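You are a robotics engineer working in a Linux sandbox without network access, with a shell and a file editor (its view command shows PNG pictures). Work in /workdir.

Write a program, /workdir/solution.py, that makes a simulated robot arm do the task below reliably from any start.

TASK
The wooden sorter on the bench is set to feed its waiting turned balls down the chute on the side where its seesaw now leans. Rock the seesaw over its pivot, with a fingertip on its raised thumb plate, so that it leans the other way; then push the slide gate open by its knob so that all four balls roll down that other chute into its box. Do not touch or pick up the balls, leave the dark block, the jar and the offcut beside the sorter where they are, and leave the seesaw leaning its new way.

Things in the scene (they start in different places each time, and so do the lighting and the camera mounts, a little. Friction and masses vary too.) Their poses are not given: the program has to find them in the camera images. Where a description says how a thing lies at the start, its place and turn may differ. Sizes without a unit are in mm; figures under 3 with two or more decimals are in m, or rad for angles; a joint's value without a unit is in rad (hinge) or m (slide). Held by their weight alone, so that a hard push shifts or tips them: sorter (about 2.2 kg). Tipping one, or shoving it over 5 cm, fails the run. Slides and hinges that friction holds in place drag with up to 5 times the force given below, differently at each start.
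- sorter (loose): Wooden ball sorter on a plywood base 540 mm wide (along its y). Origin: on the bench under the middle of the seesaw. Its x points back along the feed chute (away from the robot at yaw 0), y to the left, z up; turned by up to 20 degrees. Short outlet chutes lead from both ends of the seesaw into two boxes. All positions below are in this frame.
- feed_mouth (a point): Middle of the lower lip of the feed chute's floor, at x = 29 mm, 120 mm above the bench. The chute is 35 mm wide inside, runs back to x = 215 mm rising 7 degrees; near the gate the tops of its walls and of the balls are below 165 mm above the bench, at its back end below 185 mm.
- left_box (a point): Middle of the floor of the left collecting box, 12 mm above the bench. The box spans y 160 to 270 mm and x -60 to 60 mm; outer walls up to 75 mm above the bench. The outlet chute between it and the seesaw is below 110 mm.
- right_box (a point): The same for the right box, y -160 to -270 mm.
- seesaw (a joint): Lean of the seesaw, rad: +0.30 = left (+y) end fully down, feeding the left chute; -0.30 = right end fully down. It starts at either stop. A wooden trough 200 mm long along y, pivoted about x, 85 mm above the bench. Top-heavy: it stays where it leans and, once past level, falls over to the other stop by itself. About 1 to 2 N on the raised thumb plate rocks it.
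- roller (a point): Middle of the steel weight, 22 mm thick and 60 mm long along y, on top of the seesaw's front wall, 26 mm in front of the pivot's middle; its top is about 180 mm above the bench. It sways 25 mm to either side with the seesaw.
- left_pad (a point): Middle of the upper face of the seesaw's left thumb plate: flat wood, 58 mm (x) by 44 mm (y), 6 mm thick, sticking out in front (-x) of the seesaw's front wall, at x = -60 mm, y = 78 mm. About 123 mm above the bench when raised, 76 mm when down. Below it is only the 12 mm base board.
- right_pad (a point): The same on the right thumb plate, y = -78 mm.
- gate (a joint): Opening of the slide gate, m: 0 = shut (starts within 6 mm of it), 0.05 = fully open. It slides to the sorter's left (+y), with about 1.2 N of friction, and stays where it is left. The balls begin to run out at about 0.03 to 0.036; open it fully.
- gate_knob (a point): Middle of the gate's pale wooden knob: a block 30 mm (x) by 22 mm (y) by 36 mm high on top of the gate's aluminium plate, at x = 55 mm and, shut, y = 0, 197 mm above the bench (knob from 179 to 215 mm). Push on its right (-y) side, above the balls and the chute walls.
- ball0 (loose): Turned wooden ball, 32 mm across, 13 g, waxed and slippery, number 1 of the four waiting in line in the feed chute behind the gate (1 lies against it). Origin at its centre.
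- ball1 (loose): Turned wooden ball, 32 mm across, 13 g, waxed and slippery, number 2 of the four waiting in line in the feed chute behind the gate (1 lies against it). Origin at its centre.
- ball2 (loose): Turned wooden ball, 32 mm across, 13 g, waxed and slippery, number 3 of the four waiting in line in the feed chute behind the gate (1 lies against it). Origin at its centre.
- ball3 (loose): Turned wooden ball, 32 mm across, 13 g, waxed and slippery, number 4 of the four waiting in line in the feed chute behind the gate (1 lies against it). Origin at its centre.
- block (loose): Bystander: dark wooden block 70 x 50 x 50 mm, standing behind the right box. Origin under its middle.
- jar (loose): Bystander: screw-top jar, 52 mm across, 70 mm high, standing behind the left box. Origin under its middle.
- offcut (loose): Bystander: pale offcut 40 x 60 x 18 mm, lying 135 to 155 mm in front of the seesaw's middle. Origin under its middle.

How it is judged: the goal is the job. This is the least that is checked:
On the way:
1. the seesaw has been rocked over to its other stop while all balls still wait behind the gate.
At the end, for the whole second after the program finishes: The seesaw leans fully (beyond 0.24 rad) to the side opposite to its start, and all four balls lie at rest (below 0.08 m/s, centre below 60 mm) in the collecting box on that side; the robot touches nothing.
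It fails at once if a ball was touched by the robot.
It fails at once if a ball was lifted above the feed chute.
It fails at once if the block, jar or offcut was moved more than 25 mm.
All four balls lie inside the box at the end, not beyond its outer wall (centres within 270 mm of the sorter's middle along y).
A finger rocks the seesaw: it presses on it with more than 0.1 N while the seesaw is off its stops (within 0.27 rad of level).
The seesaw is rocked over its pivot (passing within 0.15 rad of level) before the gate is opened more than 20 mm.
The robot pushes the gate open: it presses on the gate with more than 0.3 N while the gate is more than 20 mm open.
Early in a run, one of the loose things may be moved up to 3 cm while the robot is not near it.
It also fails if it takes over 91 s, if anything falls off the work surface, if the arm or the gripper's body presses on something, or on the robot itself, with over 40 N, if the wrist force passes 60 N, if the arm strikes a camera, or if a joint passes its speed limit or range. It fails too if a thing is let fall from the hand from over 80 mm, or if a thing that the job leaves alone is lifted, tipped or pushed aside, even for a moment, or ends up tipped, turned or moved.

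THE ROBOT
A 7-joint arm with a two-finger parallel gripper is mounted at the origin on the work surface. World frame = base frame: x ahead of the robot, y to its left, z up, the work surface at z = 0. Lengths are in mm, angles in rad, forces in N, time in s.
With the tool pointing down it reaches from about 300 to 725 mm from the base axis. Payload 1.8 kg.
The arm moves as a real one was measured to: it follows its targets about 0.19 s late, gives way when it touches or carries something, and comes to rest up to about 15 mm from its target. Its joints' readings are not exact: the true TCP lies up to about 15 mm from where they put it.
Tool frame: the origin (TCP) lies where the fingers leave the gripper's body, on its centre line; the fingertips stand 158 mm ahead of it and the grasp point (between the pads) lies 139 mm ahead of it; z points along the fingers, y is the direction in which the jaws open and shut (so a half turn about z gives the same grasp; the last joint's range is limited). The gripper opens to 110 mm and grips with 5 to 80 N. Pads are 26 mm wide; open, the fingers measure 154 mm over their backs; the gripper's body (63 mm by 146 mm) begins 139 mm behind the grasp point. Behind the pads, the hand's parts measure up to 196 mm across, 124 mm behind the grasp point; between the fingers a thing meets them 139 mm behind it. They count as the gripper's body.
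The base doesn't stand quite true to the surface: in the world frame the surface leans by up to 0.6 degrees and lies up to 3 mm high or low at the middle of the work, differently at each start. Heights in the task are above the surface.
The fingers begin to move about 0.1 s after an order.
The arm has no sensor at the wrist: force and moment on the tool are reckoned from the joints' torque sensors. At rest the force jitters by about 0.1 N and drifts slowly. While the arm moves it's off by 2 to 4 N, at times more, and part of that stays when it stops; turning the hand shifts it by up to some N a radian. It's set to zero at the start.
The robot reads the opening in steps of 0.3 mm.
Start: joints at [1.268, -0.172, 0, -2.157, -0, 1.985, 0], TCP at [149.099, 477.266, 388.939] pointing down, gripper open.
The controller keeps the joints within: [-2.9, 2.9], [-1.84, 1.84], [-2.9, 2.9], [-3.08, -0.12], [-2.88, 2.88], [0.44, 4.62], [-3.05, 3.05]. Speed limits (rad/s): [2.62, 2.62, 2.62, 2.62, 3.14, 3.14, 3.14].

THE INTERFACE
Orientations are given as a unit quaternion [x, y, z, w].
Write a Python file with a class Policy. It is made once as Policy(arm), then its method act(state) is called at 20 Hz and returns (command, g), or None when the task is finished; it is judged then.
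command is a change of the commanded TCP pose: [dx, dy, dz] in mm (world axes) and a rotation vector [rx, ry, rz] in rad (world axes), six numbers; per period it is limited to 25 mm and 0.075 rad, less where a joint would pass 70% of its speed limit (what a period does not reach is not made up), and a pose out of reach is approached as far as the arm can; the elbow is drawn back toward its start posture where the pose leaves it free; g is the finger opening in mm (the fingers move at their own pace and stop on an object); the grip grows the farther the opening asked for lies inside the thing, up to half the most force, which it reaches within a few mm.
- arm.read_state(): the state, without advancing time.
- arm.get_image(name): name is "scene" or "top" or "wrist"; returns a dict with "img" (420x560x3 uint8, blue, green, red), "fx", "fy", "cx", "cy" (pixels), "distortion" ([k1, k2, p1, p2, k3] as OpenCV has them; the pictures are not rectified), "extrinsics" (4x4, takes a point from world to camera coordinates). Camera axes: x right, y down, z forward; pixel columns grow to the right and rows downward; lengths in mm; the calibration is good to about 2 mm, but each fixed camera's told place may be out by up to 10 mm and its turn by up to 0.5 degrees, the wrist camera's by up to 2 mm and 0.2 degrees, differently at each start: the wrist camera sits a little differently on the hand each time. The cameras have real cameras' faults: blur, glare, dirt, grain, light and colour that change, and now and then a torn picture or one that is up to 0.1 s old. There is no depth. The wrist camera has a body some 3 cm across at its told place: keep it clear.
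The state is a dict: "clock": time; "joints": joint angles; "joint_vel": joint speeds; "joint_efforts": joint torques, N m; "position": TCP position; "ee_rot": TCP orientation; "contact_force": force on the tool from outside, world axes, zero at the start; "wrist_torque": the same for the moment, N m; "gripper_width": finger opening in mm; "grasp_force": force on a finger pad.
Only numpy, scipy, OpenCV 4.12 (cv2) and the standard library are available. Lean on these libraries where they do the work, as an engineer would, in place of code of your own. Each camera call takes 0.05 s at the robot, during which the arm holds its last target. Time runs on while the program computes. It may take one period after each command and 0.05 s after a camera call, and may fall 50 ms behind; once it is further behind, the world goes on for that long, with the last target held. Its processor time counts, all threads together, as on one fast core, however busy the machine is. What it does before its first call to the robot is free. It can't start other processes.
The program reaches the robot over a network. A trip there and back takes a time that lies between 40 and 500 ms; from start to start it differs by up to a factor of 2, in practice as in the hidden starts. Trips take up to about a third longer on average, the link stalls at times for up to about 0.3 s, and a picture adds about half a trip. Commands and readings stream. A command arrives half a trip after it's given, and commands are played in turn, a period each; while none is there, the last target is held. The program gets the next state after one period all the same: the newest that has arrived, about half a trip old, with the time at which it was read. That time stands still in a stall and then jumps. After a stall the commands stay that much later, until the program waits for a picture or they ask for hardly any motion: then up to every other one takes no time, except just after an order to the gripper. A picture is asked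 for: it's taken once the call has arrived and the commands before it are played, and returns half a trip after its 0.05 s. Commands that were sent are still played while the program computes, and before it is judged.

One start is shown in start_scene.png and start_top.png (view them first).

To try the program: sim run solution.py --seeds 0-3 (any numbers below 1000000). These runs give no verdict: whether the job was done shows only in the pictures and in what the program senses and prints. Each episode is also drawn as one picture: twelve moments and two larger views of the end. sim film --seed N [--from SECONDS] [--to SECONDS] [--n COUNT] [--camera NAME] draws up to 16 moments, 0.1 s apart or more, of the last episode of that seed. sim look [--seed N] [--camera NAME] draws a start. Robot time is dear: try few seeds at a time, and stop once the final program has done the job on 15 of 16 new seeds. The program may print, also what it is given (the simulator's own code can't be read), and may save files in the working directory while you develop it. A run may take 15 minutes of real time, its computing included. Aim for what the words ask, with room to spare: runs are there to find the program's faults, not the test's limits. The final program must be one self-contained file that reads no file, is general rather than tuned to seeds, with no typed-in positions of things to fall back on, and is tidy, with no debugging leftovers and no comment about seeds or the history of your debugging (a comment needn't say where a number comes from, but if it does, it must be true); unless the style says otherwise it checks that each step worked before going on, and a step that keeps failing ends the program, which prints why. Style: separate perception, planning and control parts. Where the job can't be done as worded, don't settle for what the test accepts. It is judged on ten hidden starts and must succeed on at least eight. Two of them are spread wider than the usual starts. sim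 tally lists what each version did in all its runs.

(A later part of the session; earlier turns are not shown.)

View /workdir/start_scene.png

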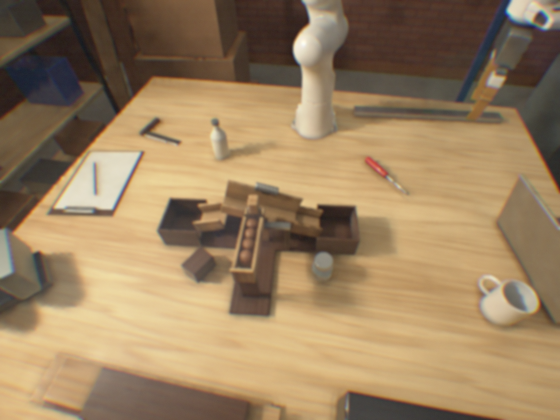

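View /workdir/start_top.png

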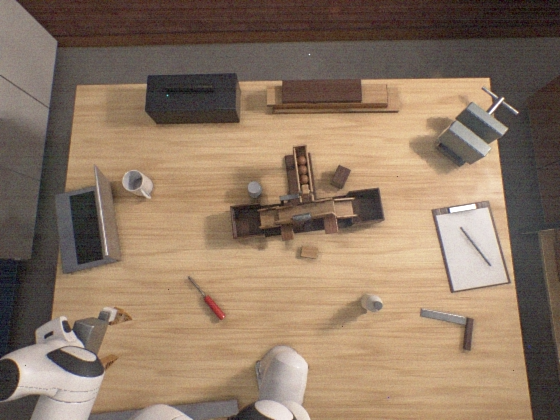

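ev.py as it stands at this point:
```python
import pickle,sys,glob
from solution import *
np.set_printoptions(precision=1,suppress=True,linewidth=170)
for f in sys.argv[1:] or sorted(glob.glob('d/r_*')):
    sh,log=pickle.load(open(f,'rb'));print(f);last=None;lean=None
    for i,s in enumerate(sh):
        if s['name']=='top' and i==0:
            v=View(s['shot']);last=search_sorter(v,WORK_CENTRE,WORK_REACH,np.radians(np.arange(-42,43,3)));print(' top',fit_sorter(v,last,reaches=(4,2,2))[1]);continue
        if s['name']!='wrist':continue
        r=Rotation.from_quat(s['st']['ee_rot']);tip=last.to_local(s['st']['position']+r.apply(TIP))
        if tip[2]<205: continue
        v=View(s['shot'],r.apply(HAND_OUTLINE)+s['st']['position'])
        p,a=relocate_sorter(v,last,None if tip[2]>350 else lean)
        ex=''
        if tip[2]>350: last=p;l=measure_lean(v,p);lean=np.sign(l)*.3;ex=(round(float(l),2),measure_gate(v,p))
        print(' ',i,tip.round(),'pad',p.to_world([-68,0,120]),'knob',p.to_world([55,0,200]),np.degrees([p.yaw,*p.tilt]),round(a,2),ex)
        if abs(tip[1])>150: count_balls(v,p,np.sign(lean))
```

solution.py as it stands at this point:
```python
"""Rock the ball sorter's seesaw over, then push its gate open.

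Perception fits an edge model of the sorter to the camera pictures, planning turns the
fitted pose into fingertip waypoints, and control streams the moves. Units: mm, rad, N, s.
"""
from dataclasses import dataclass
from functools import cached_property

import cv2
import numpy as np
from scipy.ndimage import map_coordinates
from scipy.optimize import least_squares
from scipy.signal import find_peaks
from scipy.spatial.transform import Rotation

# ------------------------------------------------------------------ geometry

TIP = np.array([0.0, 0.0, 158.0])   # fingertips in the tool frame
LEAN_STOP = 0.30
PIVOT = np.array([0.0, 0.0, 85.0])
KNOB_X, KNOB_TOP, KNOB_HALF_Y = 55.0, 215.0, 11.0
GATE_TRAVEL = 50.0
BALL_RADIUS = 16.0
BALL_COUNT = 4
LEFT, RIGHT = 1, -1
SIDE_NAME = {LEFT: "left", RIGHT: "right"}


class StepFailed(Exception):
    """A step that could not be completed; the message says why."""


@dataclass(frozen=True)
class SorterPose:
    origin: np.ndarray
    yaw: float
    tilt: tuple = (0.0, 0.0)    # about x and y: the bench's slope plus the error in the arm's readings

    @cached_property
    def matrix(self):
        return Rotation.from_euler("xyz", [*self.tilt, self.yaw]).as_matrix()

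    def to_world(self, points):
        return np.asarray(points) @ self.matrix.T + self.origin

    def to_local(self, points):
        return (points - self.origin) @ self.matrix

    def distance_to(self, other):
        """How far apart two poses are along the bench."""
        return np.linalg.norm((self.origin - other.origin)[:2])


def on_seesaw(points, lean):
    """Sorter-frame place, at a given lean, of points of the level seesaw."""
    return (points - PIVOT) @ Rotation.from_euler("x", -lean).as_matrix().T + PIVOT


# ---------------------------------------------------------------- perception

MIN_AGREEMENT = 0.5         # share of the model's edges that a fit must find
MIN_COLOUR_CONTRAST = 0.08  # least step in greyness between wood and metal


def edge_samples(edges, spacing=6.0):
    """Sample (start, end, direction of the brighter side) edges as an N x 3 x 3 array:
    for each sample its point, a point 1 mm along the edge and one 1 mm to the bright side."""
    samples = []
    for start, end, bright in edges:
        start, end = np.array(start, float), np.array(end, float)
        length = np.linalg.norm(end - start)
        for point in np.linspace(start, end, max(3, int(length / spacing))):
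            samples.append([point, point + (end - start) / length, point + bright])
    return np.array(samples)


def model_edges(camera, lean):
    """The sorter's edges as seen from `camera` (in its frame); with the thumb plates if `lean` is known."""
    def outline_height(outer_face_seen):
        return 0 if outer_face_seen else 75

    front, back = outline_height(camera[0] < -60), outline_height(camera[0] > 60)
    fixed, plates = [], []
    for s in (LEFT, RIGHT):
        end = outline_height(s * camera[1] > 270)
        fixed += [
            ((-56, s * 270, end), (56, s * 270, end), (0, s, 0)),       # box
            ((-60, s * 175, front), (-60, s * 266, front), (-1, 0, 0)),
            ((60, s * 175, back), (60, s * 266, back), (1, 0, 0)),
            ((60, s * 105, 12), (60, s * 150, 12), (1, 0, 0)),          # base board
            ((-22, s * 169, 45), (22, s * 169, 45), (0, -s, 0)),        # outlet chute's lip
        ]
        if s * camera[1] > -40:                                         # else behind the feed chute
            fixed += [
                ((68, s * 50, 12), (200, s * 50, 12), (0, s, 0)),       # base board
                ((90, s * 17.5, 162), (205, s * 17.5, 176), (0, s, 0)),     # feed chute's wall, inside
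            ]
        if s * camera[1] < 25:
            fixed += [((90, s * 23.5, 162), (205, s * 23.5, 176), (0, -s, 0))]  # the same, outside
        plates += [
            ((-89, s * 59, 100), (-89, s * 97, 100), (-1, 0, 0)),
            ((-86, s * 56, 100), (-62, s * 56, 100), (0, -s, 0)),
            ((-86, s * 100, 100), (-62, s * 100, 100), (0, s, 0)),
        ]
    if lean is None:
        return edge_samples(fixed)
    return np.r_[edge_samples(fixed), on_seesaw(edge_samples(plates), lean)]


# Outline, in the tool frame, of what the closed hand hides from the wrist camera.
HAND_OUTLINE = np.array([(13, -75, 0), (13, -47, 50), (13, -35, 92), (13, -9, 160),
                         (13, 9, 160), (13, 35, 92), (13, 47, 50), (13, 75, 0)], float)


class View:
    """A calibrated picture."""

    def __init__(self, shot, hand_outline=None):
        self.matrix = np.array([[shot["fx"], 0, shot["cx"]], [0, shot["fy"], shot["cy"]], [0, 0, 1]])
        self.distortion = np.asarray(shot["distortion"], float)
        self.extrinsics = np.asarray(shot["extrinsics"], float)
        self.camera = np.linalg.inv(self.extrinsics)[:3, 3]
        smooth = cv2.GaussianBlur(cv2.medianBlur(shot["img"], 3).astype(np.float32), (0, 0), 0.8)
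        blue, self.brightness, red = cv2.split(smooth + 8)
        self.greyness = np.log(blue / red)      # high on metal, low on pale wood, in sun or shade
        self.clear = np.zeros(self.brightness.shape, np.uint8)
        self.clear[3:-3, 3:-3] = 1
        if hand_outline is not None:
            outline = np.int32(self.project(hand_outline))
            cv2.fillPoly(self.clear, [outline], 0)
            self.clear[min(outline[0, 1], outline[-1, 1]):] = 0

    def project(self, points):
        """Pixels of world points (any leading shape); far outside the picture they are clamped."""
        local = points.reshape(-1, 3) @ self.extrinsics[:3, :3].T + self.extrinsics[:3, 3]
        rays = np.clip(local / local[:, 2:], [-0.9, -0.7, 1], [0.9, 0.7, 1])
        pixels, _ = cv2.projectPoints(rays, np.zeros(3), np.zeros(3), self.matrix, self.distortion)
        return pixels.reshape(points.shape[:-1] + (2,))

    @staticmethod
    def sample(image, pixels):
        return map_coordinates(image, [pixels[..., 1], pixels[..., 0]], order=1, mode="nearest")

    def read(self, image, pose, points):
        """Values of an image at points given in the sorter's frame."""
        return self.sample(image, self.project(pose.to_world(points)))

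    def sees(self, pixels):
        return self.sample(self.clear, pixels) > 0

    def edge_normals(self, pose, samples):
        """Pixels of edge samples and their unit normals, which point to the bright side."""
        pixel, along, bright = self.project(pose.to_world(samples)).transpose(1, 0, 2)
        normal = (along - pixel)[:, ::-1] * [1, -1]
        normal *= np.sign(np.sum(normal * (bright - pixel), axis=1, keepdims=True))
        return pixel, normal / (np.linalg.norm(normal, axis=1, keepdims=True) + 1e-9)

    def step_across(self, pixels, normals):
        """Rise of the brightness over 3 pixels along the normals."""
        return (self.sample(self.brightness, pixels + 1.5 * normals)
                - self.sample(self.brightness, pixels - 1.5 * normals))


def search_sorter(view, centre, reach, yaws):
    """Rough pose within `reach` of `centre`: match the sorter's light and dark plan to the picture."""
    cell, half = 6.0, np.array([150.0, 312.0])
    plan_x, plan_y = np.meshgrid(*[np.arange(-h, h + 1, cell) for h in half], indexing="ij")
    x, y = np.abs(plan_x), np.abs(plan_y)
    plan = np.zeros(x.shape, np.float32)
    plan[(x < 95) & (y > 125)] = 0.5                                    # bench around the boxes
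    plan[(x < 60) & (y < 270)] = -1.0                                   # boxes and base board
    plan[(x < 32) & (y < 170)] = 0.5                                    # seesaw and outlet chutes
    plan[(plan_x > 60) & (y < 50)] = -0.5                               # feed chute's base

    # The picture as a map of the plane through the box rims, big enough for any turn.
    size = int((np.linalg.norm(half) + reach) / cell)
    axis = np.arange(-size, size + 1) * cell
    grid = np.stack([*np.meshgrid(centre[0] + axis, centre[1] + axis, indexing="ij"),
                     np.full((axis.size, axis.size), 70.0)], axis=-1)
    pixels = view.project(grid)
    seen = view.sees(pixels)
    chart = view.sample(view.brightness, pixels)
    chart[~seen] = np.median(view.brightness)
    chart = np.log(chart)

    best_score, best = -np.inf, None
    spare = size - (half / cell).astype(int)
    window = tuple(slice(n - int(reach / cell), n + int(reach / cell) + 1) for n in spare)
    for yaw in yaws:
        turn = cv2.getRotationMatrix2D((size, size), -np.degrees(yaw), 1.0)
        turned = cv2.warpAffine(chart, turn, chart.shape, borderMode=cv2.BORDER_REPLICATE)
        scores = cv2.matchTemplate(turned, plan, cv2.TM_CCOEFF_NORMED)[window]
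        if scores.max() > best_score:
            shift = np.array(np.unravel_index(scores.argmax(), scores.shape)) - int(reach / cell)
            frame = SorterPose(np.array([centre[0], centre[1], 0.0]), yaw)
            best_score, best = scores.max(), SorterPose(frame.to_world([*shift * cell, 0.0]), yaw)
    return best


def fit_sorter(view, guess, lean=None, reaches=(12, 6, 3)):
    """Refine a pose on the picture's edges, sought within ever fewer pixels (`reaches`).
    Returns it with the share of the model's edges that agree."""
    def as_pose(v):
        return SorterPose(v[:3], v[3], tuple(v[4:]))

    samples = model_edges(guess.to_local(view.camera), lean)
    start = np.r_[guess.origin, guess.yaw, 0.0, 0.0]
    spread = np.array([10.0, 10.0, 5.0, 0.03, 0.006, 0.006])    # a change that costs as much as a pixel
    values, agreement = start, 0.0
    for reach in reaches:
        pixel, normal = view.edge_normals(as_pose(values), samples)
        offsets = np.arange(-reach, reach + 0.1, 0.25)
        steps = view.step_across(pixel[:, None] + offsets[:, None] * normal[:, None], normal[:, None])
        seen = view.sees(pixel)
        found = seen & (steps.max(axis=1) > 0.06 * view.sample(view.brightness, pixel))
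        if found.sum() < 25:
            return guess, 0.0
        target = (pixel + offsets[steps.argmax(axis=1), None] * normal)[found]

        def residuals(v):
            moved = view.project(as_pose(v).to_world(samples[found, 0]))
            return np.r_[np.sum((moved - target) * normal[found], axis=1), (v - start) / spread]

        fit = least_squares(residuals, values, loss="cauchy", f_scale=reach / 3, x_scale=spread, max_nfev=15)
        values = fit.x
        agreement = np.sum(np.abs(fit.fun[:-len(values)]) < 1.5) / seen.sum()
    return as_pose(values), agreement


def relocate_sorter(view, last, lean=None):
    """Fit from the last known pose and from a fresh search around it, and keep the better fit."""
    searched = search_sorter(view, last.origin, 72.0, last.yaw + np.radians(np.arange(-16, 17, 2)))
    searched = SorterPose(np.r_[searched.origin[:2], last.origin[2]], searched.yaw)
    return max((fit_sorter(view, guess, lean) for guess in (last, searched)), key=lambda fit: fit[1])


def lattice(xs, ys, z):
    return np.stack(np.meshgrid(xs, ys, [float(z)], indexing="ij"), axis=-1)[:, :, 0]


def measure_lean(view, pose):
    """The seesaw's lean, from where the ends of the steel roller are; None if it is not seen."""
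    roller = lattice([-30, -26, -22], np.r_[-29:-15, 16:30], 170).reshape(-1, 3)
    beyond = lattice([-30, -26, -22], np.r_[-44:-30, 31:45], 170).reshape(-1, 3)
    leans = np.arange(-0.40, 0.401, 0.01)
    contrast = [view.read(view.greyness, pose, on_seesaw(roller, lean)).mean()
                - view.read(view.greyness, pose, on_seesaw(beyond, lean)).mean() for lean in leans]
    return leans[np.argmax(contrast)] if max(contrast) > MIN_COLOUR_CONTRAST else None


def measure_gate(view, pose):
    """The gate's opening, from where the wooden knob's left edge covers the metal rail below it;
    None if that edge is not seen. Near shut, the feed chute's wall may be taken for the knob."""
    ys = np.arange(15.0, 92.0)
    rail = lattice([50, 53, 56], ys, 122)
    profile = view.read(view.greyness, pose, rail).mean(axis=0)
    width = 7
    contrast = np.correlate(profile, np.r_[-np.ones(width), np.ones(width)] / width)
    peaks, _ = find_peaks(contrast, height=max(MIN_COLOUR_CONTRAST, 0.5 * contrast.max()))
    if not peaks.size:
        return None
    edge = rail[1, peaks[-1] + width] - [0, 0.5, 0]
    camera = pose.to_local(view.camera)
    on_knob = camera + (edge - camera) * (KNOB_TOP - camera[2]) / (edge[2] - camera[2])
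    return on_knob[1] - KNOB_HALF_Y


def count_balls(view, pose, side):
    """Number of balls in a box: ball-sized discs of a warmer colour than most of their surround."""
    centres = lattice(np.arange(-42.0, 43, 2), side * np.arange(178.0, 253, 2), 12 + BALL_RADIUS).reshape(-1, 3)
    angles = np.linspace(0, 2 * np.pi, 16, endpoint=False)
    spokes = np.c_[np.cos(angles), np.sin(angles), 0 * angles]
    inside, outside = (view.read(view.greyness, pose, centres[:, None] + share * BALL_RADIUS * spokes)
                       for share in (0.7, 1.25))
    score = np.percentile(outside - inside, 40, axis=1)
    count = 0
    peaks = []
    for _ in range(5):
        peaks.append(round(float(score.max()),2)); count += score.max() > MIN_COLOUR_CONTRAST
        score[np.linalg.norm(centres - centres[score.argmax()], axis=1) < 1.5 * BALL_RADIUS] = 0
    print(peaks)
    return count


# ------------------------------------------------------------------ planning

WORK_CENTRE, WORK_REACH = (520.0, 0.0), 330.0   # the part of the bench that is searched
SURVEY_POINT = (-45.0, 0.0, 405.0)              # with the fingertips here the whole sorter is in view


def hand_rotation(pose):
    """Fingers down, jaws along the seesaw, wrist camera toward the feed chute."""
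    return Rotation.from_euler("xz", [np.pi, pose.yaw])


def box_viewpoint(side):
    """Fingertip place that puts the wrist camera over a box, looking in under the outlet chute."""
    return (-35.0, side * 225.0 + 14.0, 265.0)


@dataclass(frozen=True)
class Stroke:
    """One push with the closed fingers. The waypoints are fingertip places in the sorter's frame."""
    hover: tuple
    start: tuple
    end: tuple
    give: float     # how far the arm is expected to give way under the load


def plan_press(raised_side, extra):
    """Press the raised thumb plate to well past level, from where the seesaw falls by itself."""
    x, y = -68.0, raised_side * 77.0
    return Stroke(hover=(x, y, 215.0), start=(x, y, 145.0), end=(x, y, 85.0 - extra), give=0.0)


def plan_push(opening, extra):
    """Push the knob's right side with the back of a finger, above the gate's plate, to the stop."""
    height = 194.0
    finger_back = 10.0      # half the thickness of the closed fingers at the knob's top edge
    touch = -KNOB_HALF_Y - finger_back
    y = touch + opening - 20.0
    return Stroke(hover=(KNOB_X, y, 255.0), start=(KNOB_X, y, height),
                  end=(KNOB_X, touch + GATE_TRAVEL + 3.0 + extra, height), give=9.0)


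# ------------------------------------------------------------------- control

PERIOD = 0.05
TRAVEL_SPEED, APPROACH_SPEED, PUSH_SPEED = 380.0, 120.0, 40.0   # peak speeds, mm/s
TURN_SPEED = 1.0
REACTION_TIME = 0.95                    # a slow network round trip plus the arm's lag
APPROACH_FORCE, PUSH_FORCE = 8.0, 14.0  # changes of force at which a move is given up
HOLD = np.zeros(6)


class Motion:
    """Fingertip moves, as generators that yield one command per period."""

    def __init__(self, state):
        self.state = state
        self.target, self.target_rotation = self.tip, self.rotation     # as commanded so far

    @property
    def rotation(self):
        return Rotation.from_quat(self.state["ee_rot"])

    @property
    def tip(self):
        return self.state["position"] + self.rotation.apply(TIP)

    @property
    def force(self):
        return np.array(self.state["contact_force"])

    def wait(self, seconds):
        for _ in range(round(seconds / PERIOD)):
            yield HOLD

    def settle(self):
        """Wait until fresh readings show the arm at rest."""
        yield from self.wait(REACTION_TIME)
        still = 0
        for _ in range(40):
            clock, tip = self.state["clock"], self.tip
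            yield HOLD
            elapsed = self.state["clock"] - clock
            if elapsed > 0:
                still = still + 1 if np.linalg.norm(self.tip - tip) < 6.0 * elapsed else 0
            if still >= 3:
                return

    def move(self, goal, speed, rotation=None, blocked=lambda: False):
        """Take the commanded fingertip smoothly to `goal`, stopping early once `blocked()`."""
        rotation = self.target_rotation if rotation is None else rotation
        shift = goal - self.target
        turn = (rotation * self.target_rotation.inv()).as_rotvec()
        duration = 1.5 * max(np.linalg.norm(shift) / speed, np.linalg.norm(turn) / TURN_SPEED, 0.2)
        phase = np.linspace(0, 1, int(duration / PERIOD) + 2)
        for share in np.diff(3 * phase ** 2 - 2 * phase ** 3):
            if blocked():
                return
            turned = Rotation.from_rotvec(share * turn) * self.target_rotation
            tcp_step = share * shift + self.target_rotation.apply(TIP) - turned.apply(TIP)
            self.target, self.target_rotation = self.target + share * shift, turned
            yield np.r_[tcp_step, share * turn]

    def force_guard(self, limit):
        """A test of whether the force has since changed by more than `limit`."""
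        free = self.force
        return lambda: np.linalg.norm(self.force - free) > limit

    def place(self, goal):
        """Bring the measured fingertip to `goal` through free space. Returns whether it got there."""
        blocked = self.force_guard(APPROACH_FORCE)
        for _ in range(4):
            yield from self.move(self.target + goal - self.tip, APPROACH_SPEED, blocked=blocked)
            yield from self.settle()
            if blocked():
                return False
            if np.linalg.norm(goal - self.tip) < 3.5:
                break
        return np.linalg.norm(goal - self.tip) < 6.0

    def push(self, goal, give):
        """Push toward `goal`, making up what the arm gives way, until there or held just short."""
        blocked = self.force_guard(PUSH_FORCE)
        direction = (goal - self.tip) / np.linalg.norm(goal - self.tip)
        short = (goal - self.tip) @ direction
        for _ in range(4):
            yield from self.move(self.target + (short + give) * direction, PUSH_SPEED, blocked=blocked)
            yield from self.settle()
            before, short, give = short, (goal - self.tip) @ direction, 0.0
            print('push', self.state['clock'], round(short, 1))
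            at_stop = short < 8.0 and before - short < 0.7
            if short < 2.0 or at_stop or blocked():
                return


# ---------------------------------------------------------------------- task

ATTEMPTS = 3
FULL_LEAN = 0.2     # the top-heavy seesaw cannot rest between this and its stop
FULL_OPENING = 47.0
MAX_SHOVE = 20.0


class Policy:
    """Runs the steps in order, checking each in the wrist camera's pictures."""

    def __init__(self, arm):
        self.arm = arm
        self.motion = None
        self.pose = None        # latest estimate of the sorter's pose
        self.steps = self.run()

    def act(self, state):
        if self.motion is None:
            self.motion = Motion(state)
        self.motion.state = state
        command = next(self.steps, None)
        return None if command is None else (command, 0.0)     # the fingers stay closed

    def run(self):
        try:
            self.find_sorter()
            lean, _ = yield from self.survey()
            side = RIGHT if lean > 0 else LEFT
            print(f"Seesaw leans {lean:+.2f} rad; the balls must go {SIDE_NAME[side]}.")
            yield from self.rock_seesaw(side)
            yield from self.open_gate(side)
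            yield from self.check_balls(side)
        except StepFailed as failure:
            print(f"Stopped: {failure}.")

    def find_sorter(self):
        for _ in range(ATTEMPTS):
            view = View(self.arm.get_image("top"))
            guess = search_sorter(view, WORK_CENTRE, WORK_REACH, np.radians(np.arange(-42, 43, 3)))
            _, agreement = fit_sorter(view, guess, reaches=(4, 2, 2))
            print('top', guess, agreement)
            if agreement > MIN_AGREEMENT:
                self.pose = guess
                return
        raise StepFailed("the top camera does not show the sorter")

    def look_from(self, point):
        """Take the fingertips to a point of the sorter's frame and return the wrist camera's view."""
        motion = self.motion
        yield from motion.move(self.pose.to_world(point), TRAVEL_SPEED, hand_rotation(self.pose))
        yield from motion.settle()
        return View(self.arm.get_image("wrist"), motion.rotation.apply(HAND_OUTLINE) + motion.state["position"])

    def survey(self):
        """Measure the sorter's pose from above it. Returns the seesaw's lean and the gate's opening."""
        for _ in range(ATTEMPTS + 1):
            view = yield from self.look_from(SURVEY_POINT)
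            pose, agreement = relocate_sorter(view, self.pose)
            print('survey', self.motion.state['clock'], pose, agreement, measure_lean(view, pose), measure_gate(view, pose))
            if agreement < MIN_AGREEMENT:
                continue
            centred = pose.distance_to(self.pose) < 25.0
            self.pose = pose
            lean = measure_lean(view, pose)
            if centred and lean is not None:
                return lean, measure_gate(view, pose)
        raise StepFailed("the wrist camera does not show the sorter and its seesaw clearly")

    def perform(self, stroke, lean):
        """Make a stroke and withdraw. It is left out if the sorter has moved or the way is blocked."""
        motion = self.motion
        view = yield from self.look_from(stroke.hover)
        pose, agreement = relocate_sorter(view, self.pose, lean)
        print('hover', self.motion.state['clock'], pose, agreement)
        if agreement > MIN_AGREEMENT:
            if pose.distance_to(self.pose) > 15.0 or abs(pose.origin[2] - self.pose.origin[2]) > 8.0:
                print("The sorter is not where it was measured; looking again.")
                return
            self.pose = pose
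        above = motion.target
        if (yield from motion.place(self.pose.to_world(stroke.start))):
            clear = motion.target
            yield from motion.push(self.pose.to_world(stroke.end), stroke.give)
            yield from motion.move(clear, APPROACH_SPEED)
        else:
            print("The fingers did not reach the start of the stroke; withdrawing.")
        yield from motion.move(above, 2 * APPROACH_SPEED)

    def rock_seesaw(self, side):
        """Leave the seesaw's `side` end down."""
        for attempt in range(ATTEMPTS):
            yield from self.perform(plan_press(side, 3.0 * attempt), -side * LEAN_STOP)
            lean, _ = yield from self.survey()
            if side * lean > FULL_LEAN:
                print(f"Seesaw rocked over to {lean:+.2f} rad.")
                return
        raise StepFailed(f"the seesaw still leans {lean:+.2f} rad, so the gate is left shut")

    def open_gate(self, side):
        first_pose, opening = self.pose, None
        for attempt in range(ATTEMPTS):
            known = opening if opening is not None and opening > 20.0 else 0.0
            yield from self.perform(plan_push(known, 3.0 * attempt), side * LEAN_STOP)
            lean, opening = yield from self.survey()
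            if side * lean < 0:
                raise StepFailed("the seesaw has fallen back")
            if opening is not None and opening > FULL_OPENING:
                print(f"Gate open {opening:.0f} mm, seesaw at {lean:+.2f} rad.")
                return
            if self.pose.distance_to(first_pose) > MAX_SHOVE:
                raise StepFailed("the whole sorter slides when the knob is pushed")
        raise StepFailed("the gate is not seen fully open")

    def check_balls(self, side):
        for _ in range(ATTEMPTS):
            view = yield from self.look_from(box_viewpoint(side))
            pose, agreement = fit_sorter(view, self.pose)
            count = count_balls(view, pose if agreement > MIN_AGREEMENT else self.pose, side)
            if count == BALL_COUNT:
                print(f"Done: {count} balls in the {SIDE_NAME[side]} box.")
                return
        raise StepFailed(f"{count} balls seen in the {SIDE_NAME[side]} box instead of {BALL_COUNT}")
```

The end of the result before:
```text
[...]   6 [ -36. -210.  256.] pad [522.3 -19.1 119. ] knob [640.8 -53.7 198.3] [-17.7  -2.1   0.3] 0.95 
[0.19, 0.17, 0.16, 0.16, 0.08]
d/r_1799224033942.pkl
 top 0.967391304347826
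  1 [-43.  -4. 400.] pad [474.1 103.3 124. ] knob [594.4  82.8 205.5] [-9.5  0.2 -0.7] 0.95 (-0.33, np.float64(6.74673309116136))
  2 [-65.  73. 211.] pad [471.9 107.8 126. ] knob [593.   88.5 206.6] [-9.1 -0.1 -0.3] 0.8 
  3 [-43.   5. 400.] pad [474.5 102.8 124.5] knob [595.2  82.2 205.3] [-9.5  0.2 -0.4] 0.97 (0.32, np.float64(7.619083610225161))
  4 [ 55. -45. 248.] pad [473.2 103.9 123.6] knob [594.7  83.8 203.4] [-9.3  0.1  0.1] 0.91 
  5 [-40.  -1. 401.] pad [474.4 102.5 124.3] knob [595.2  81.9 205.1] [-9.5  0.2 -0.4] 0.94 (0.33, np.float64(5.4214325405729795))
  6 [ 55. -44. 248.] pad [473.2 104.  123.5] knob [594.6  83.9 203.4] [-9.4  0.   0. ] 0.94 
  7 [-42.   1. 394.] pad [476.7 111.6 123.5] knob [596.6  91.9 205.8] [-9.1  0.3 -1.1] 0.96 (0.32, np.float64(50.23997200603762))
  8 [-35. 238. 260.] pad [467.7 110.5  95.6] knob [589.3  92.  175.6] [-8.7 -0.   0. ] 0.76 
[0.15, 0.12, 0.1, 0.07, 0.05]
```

```bash
cd /workdir; cat > tr.py <<'E'
import pickle,sys
from solution import *
W,H=900,420;out=[]
for f in sys.argv[1:]:
    sh,log=pickle.load(open(f,'rb'))
    im=np.full((H,W,3),255,np.uint8);X=lambda y:int((y+50)*9);Y=lambda F:int(H-60-F*25)
    for y in range(-50,50,10): cv2.line(im,(X(y),0),(X(y),H),(220,)*3);cv2.putText(im,str(y),(X(y),H-5),0,.4,(0,0,0))
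    for F in range(0,14,2): cv2.line(im,(0,Y(F)),(W,Y(F)),(220,)*3);cv2.putText(im,str(F),(0,Y(F)),0,.4,(0,0,0))
    pts=[];f0=None
    for st,cmd,p in log:
        if p is None: continue
        P=SorterPose(*p);t=P.to_local(st['position']+Rotation.from_quat(st['ee_rot']).apply(TIP));F=st['contact_force']@P.matrix
        if t[0]>30 and t[2]<201:
            if f0 is None or (t[1]<-38 and len(pts)<3): f0=F;pts=[]
            pts.append((t[1],*(F-f0)))
    pts=np.array(pts)
    for k,sg,c in((2,-1,(0,0,255)),(3,1,(255,0,0))): cv2.polylines(im,[np.int32([(X(a[0]),Y(sg*a[k])) for a in pts])],False,c)
    cv2.putText(im,f,(30,20),0,.5,(0,0,0));out.append(im)
if len(out)%2: out.append(im*0)
cv2.imwrite('m.png',np.vstack([np.hstack(out[i:i+2]) for i in range(0,len(out),2)]))
E
python3 tr.py d/r_*
```

View /workdir/m.png

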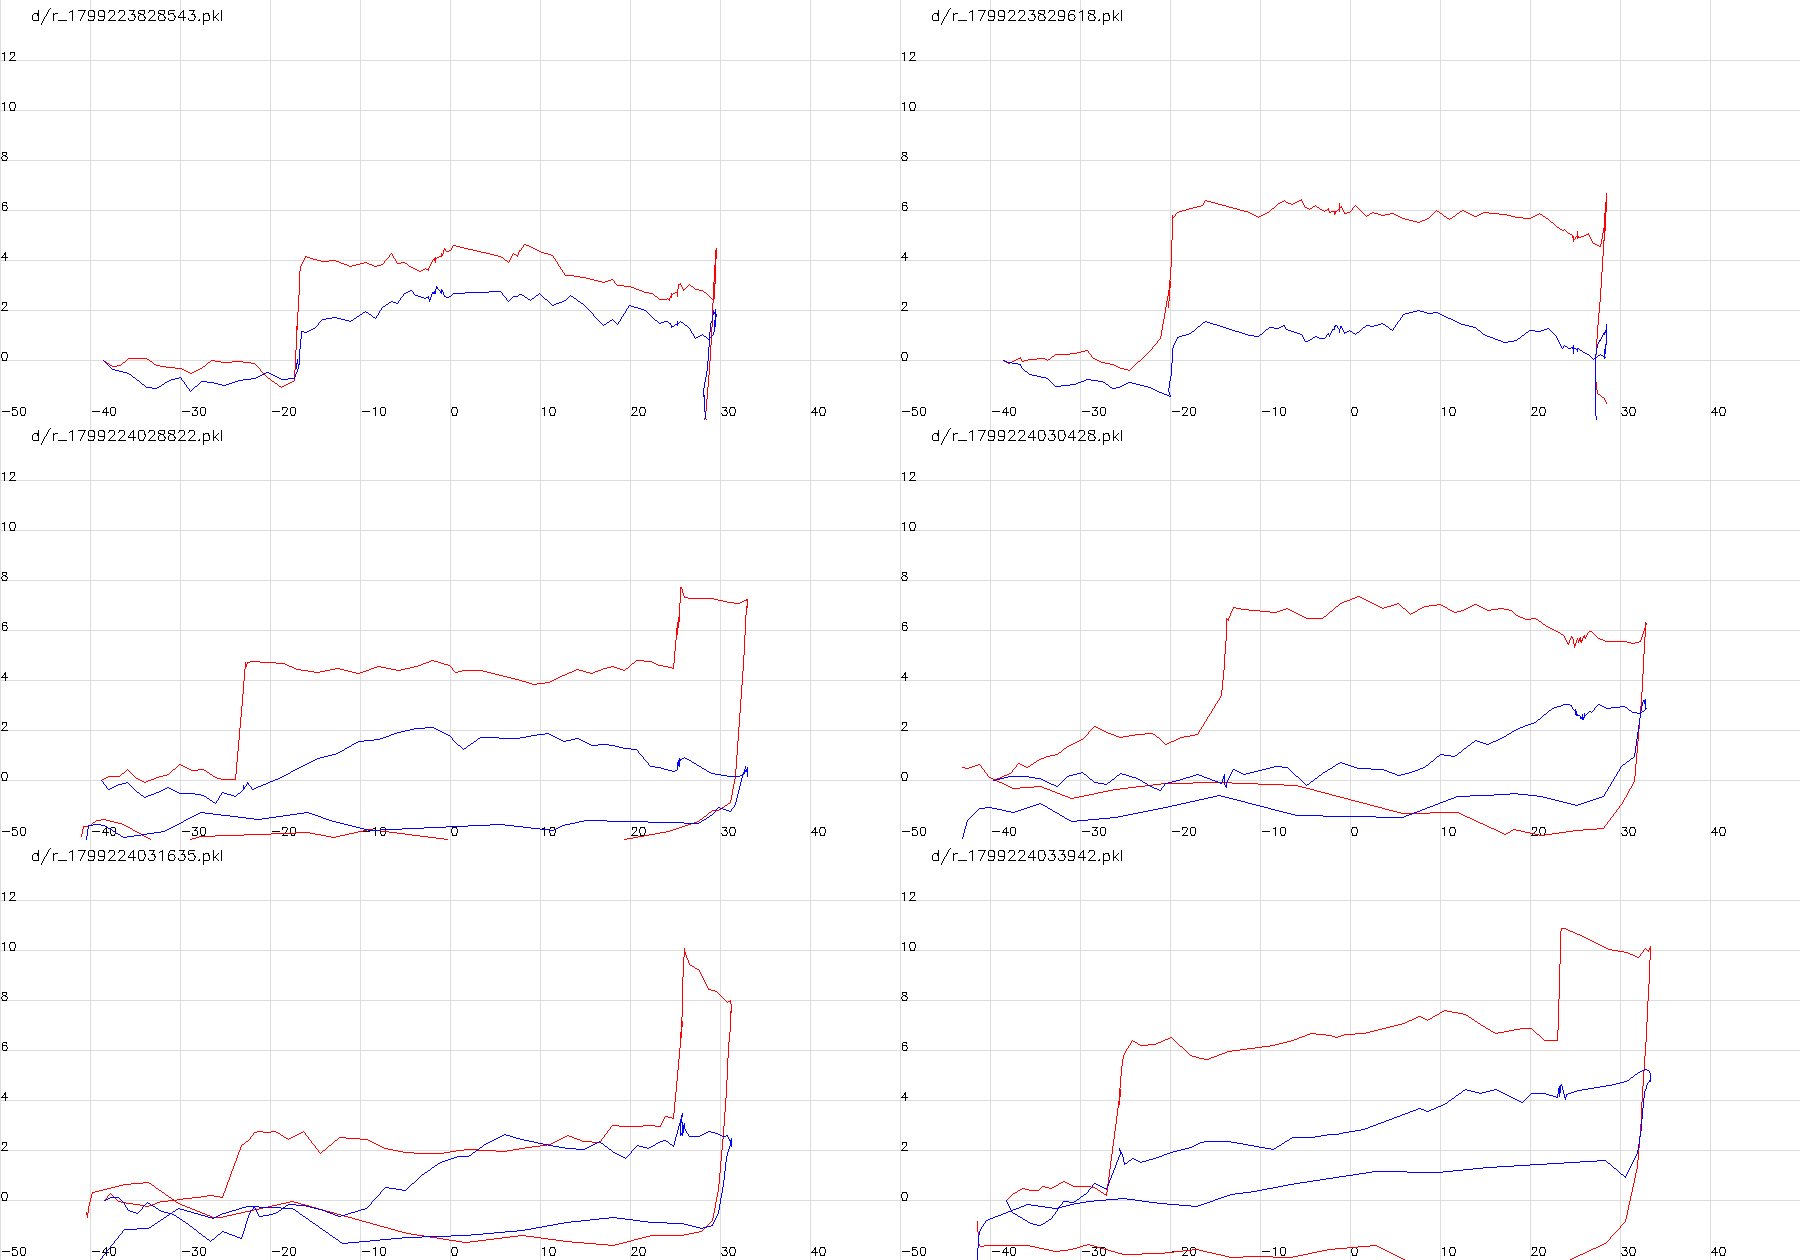

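```bash
cd /workdir; python3 - <<'E'
s=open('solution.py').read()
a=s.index('    def push(self');b=s.index('# ---------------------------------------------------------------------- task')
s=s[:a]+'''    def push(self, goal, give, overrun):
        """Push to `goal`, making up what the arm gives way; then feel on in small steps,
        for at most `overrun`, until the fingers are held by a stop."""
        blocked = self.force_guard(PUSH_FORCE)
        short = np.linalg.norm(goal - self.tip)
        direction = (goal - self.tip) / short
        step = short + give
        for _ in range(9):
            yield from self.move(self.target + step * direction, PUSH_SPEED, blocked=blocked)
            yield from self.settle()
            before, short = short, (goal - self.tip) @ direction
            print('push', self.state['clock'], round(short, 1), round(self.force @ direction, 1))
            held = short < FEEL_STEP and before - short < 0.4 * step
            if held or short + overrun < FEEL_STEP or blocked():
                return
            step = max(short, FEEL_STEP)


'''+s[b:]
s=s.replace("HOLD = np.zeros(6)","FEEL_STEP = 3.0                         # against a stop this adds too little force to shift the sorter\nHOLD = np.zeros(6)")
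s=s.replace('''    give: float     # how far the arm is expected to give way under the load
''','''    give: float = 0.0       # how far the arm is expected to give way under the load
    overrun: float = 0.0    # how far past the end to feel for a stop
''').replace("85.0 - extra), give=0.0)","84.0 - extra))")
s=s.replace('''above the gate's plate, to the stop."""''','''above the gate's plate.
    The stroke ends short of the gate's stop, which is then found by feel."""''')
s=s.replace("touch + GATE_TRAVEL + 3.0 + extra, height), give=9.0)","touch + GATE_TRAVEL - 7.0 + extra, height), give=9.0, overrun=16.0)")
s=s.replace("stroke.give)","stroke.give, stroke.overrun)")
s=s.replace('''            pose, agreement = fit_sorter(view, self.pose)
            count = count_balls(view, pose if agreement > MIN_AGREEMENT else self.pose, side)
''','''            count = count_balls(view, self.pose, side)
''').replace("np.arange(-42.0, 43, 2), side * np.arange(178.0, 253, 2)","np.arange(-46.0, 47, 2), side * np.arange(176.0, 257, 2)")
open('solution.py','w').write(s)
E
sed -i 's/count_balls(v,p,/count_balls(v,last,/' ev.py; python3 ev.py | grep '^\['; cat solution.py dbg.py > dev.py; sim run dev.py --seeds 5,7,8,9 | sed 's/SorterPose//;s/np.float64//g;s/origin=array//'
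```

```text
[0.35, 0.25, 0.24, 0.22, 0.04]
[0.33, 0.3, 0.2, 0.13, 0.02]
[0.2, 0.18, 0.17, 0.17, 0.01]
[0.33, 0.26, 0.22, 0.21, 0.04]
[0.19, 0.19, 0.16, 0.15, 0.05]
[0.24, 0.2, 0.18, 0.14, 0.08]
seed 5: ran (40.58 s, 0.16 s of it while the program computed)
  peaks (forces smoothed over 0.04 s; joint_speed as a share of its limit): {'wrist_N': 8.43, 'joint_speed': 0.29}
  printed:
    top (([529.1,  95.8,   0. ]), yaw=(-0.15707963267948966), tilt=(0.0, 0.0)) 0.967391304347826
    survey 3.6833 (([542.7,  92.2,   4.8]), yaw=(-0.1660565730567873), tilt=((0.003919279377201607), (-0.012172418294948781))) 0.9470198675496688 -0.32999999999999996 6.74673309116136
    Seesaw leans -0.33 rad; the balls must go left.
    hover 6.0667 (([539.7,  96.9,   6. ]), yaw=(-0.160330973348571), tilt=((-0.0029029377411035535), (-0.013813117808254458))) 0.8192771084337349
    push 11.925 2.5 -1.2
    survey 15.125 (([543. ,  91.8,   4.8]), yaw=(-0.16634178702245478), tilt=((0.00493112331659195), (-0.01870060799937994))) 0.9736842105263158 0.3300000000000006 7.806326967646193
    Seesaw rocked over to +0.33 rad.
    hover 17.425 (([540.1,  93. ,   3.4]), yaw=(-0.16323123258313904), tilt=((0.00016075871618458936), (0.000988927870548134))) 0.9264705882352942
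    push 24.925 4.2 -9.8
    push 26.3583 -0.9 -9.4
    push 27.825 -4.3 -9.2
    push 29.2667 -5.7 -9.6
    push 30.7667 -5.8 -10.9
    survey 34.1667 (([542.9,  91.5,   4.7]), yaw=(-0.16610864272612028), tilt=((0.004632744597201645), (-0.017140678114187836))) 0.9141104294478528 0.3300000000000006 50.304733913676664
    Gate open 50 mm, seesaw at +0.33 rad.
    [0.22, 0.18, 0.16, 0.15, 0.11]
    [0.22, 0.21, 0.2, 0.17, 0.07]
    Done: 4 balls in the left box.
    d/r_1799224163378.pkl
seed 7: ran (41.63 s, 0.16 s of it while the program computed)
  peaks (forces smoothed over 0.04 s; joint_speed as a share of its limit): {'wrist_N': 7.05, 'joint_speed': 0.31}
  printed:
    top (([547.6,  43.2,   0. ]), yaw=(-0.20943951023931956), tilt=(0.0, 0.0)) 0.8967391304347826
    survey 4.0333 (([563.7,  35.3,   8.2]), yaw=(-0.2047956622674141), tilt=((0.0019236612871095199), (-0.009589964065729928))) 0.8561643835616438 -0.32999999999999996 6.2520658522321
    Seesaw leans -0.33 rad; the balls must go left.
    hover 6.7167 (([562.3,  40. ,   9.5]), yaw=(-0.19879948029719488), tilt=((-0.003144677349227325), (-0.010891804838876485))) 0.7804878048780488
    push 14.3 0.1 -2.0
    survey 17.8833 (([564. ,  34.9,   8.3]), yaw=(-0.20535028157664867), tilt=((0.003138477097632932), (-0.015304849658210858))) 0.8291139240506329 0.3300000000000006 6.875238696339206
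    Seesaw rocked over to +0.33 rad.
    hover 20.6667 (([562.3,  36.1,   6.8]), yaw=(-0.2022769029725668), tilt=((-0.002018120790781528), (-0.0018869771747424984))) 0.8759124087591241
    push 28.4833 0.2 -9.0
    push 29.9583 -3.7 -8.3
    push 31.3917 -5.1 -8.9
    push 32.85 -5.3 -10.0
    survey 36.2583 (([564. ,  34.4,   8.1]), yaw=(-0.2056141779558497), tilt=((0.0018891339978250152), (-0.01764651181387411))) 0.81875 0.3200000000000006 50.279572607200976
    Gate open 50 mm, seesaw at +0.32 rad.
    [0.22, 0.22, 0.2, 0.15, 0.03]
    Done: 4 balls in the left box.
    d/r_1799224165118.pkl
seed 8: ran (40.34 s, 0.16 s of it while the program computed)
  peaks (forces smoothed over 0.04 s; joint_speed as a share of its limit): {'wrist_N': 5.89, 'joint_speed': 0.31}
  printed:
    top (([542.2,  10.9,   0. ]), yaw=(0.20943951023931956), tilt=(0.0, 0.0)) 0.9244444444444444
    survey 4.15 (([556.6,   9.1,   0.3]), yaw=(0.18526837111068914), tilt=((-0.0025749530523312375), (-0.007345098472341548))) 0.8972602739726028 0.3300000000000006 6.870814380639693
    Seesaw leans +0.33 rad; the balls must go right.
    hover 7.0667 (([555. ,  11.6,  -0.6]), yaw=(0.18274785168734742), tilt=((-0.00019261620928687808), (-0.01412528004540102))) 0.7027027027027027
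    push 13.1667 2.4 -1.2
    survey 16.8167 (([556.3,   8.5,   0.3]), yaw=(0.18567288396500825), tilt=((-0.005150035954459472), (-0.004784414856993691))) 0.8947368421052632 -0.31999999999999995 5.389622359468504
    Seesaw rocked over to -0.32 rad.
    hover 19.625 (([554.7,  10.2,   4.3]), yaw=(0.1888688497672363), tilt=((-0.017239770883950494), (0.00313934943200499))) 0.8531468531468531
    push 27.2583 1.1 0.6
    push 28.675 -3.2 0.7
    push 30.2583 -5.4 0.2
    push 31.7 -5.6 -1.1
    survey 35.1083 (([556.5,   8.5,   0.2]), yaw=(0.18513488686399543), tilt=((-0.004170695049355552), (-0.010423879092529356))) 0.8773006134969326 -0.31999999999999995 52.31208779771373
    Gate open 52 mm, seesaw at -0.32 rad.
    [0.29, 0.23, 0.22, 0.16, 0.03]
    Done: 4 balls in the right box.
    d/r_1799224163342.pkl
seed 9: ran (36.8 s, 0.22 s of it while the program computed)
  peaks (forces smoothed over 0.04 s; joint_speed as a share of its limit): {'wrist_N': 3.6, 'joint_speed': 0.32}
  printed:
    top (([542.2,  10.9,   0. ]), yaw=(0.20943951023931956), tilt=(0.0, 0.0)) 0.9590163934426229
    survey 3.975 (([545.4,  -5.8,   5. ]), yaw=(0.17958094378713757), tilt=((-0.016052587572655336), (-0.013276667516028379))) 0.9430379746835443 0.3200000000000006 7.610389809644822
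    Seesaw leans +0.32 rad; the balls must go right.
    hover 6.4833 (([542.2,  -4.9,   2.1]), yaw=(0.17763685426162565), tilt=((-0.015571202735567665), (0.0006755572998807396))) 0.9333333333333333
    push 12.4417 1.9 -0.1
    survey 15.8917 (([544.4,  -6.9,   5. ]), yaw=(0.17941765303865537), tilt=((-0.016699655457068963), (-0.007357505509459085))) 0.9177215189873418 -0.31999999999999995 6.658675849372425
    Seesaw rocked over to -0.32 rad.
    hover 18.325 (([542.3,  -4.1,   3.5]), yaw=(0.18249438968974557), tilt=((-0.018328745004878966), (0.0007944238696167796))) 0.8482758620689655
    push 25.9583 -2.9 -4.4
    push 27.3917 -6.2 -4.0
    push 28.8417 -6.4 -5.3
    survey 32.1667 (([544.9,  -6.9,   4.8]), yaw=(0.17960804379252582), tilt=((-0.01594057602577295), (-0.011775234565177426))) 0.9620253164556962 -0.31999999999999995 50.208877882638156
    Gate open 50 mm, seesaw at -0.32 rad.
    [0.28, 0.24, 0.24, 0.15, 0.04]
    Done: 4 balls in the right box.
    d/r_1799224159133.pkl
seed 5 drawn, picture: /workdir/pics/film_12_5.png
seed 7 drawn, picture: /workdir/pics/film_12_7.png
seed 8 drawn, picture: /workdir/pics/film_12_8.png
seed 9 drawn, picture: /workdir/pics/film_12_9.png
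4 run
```

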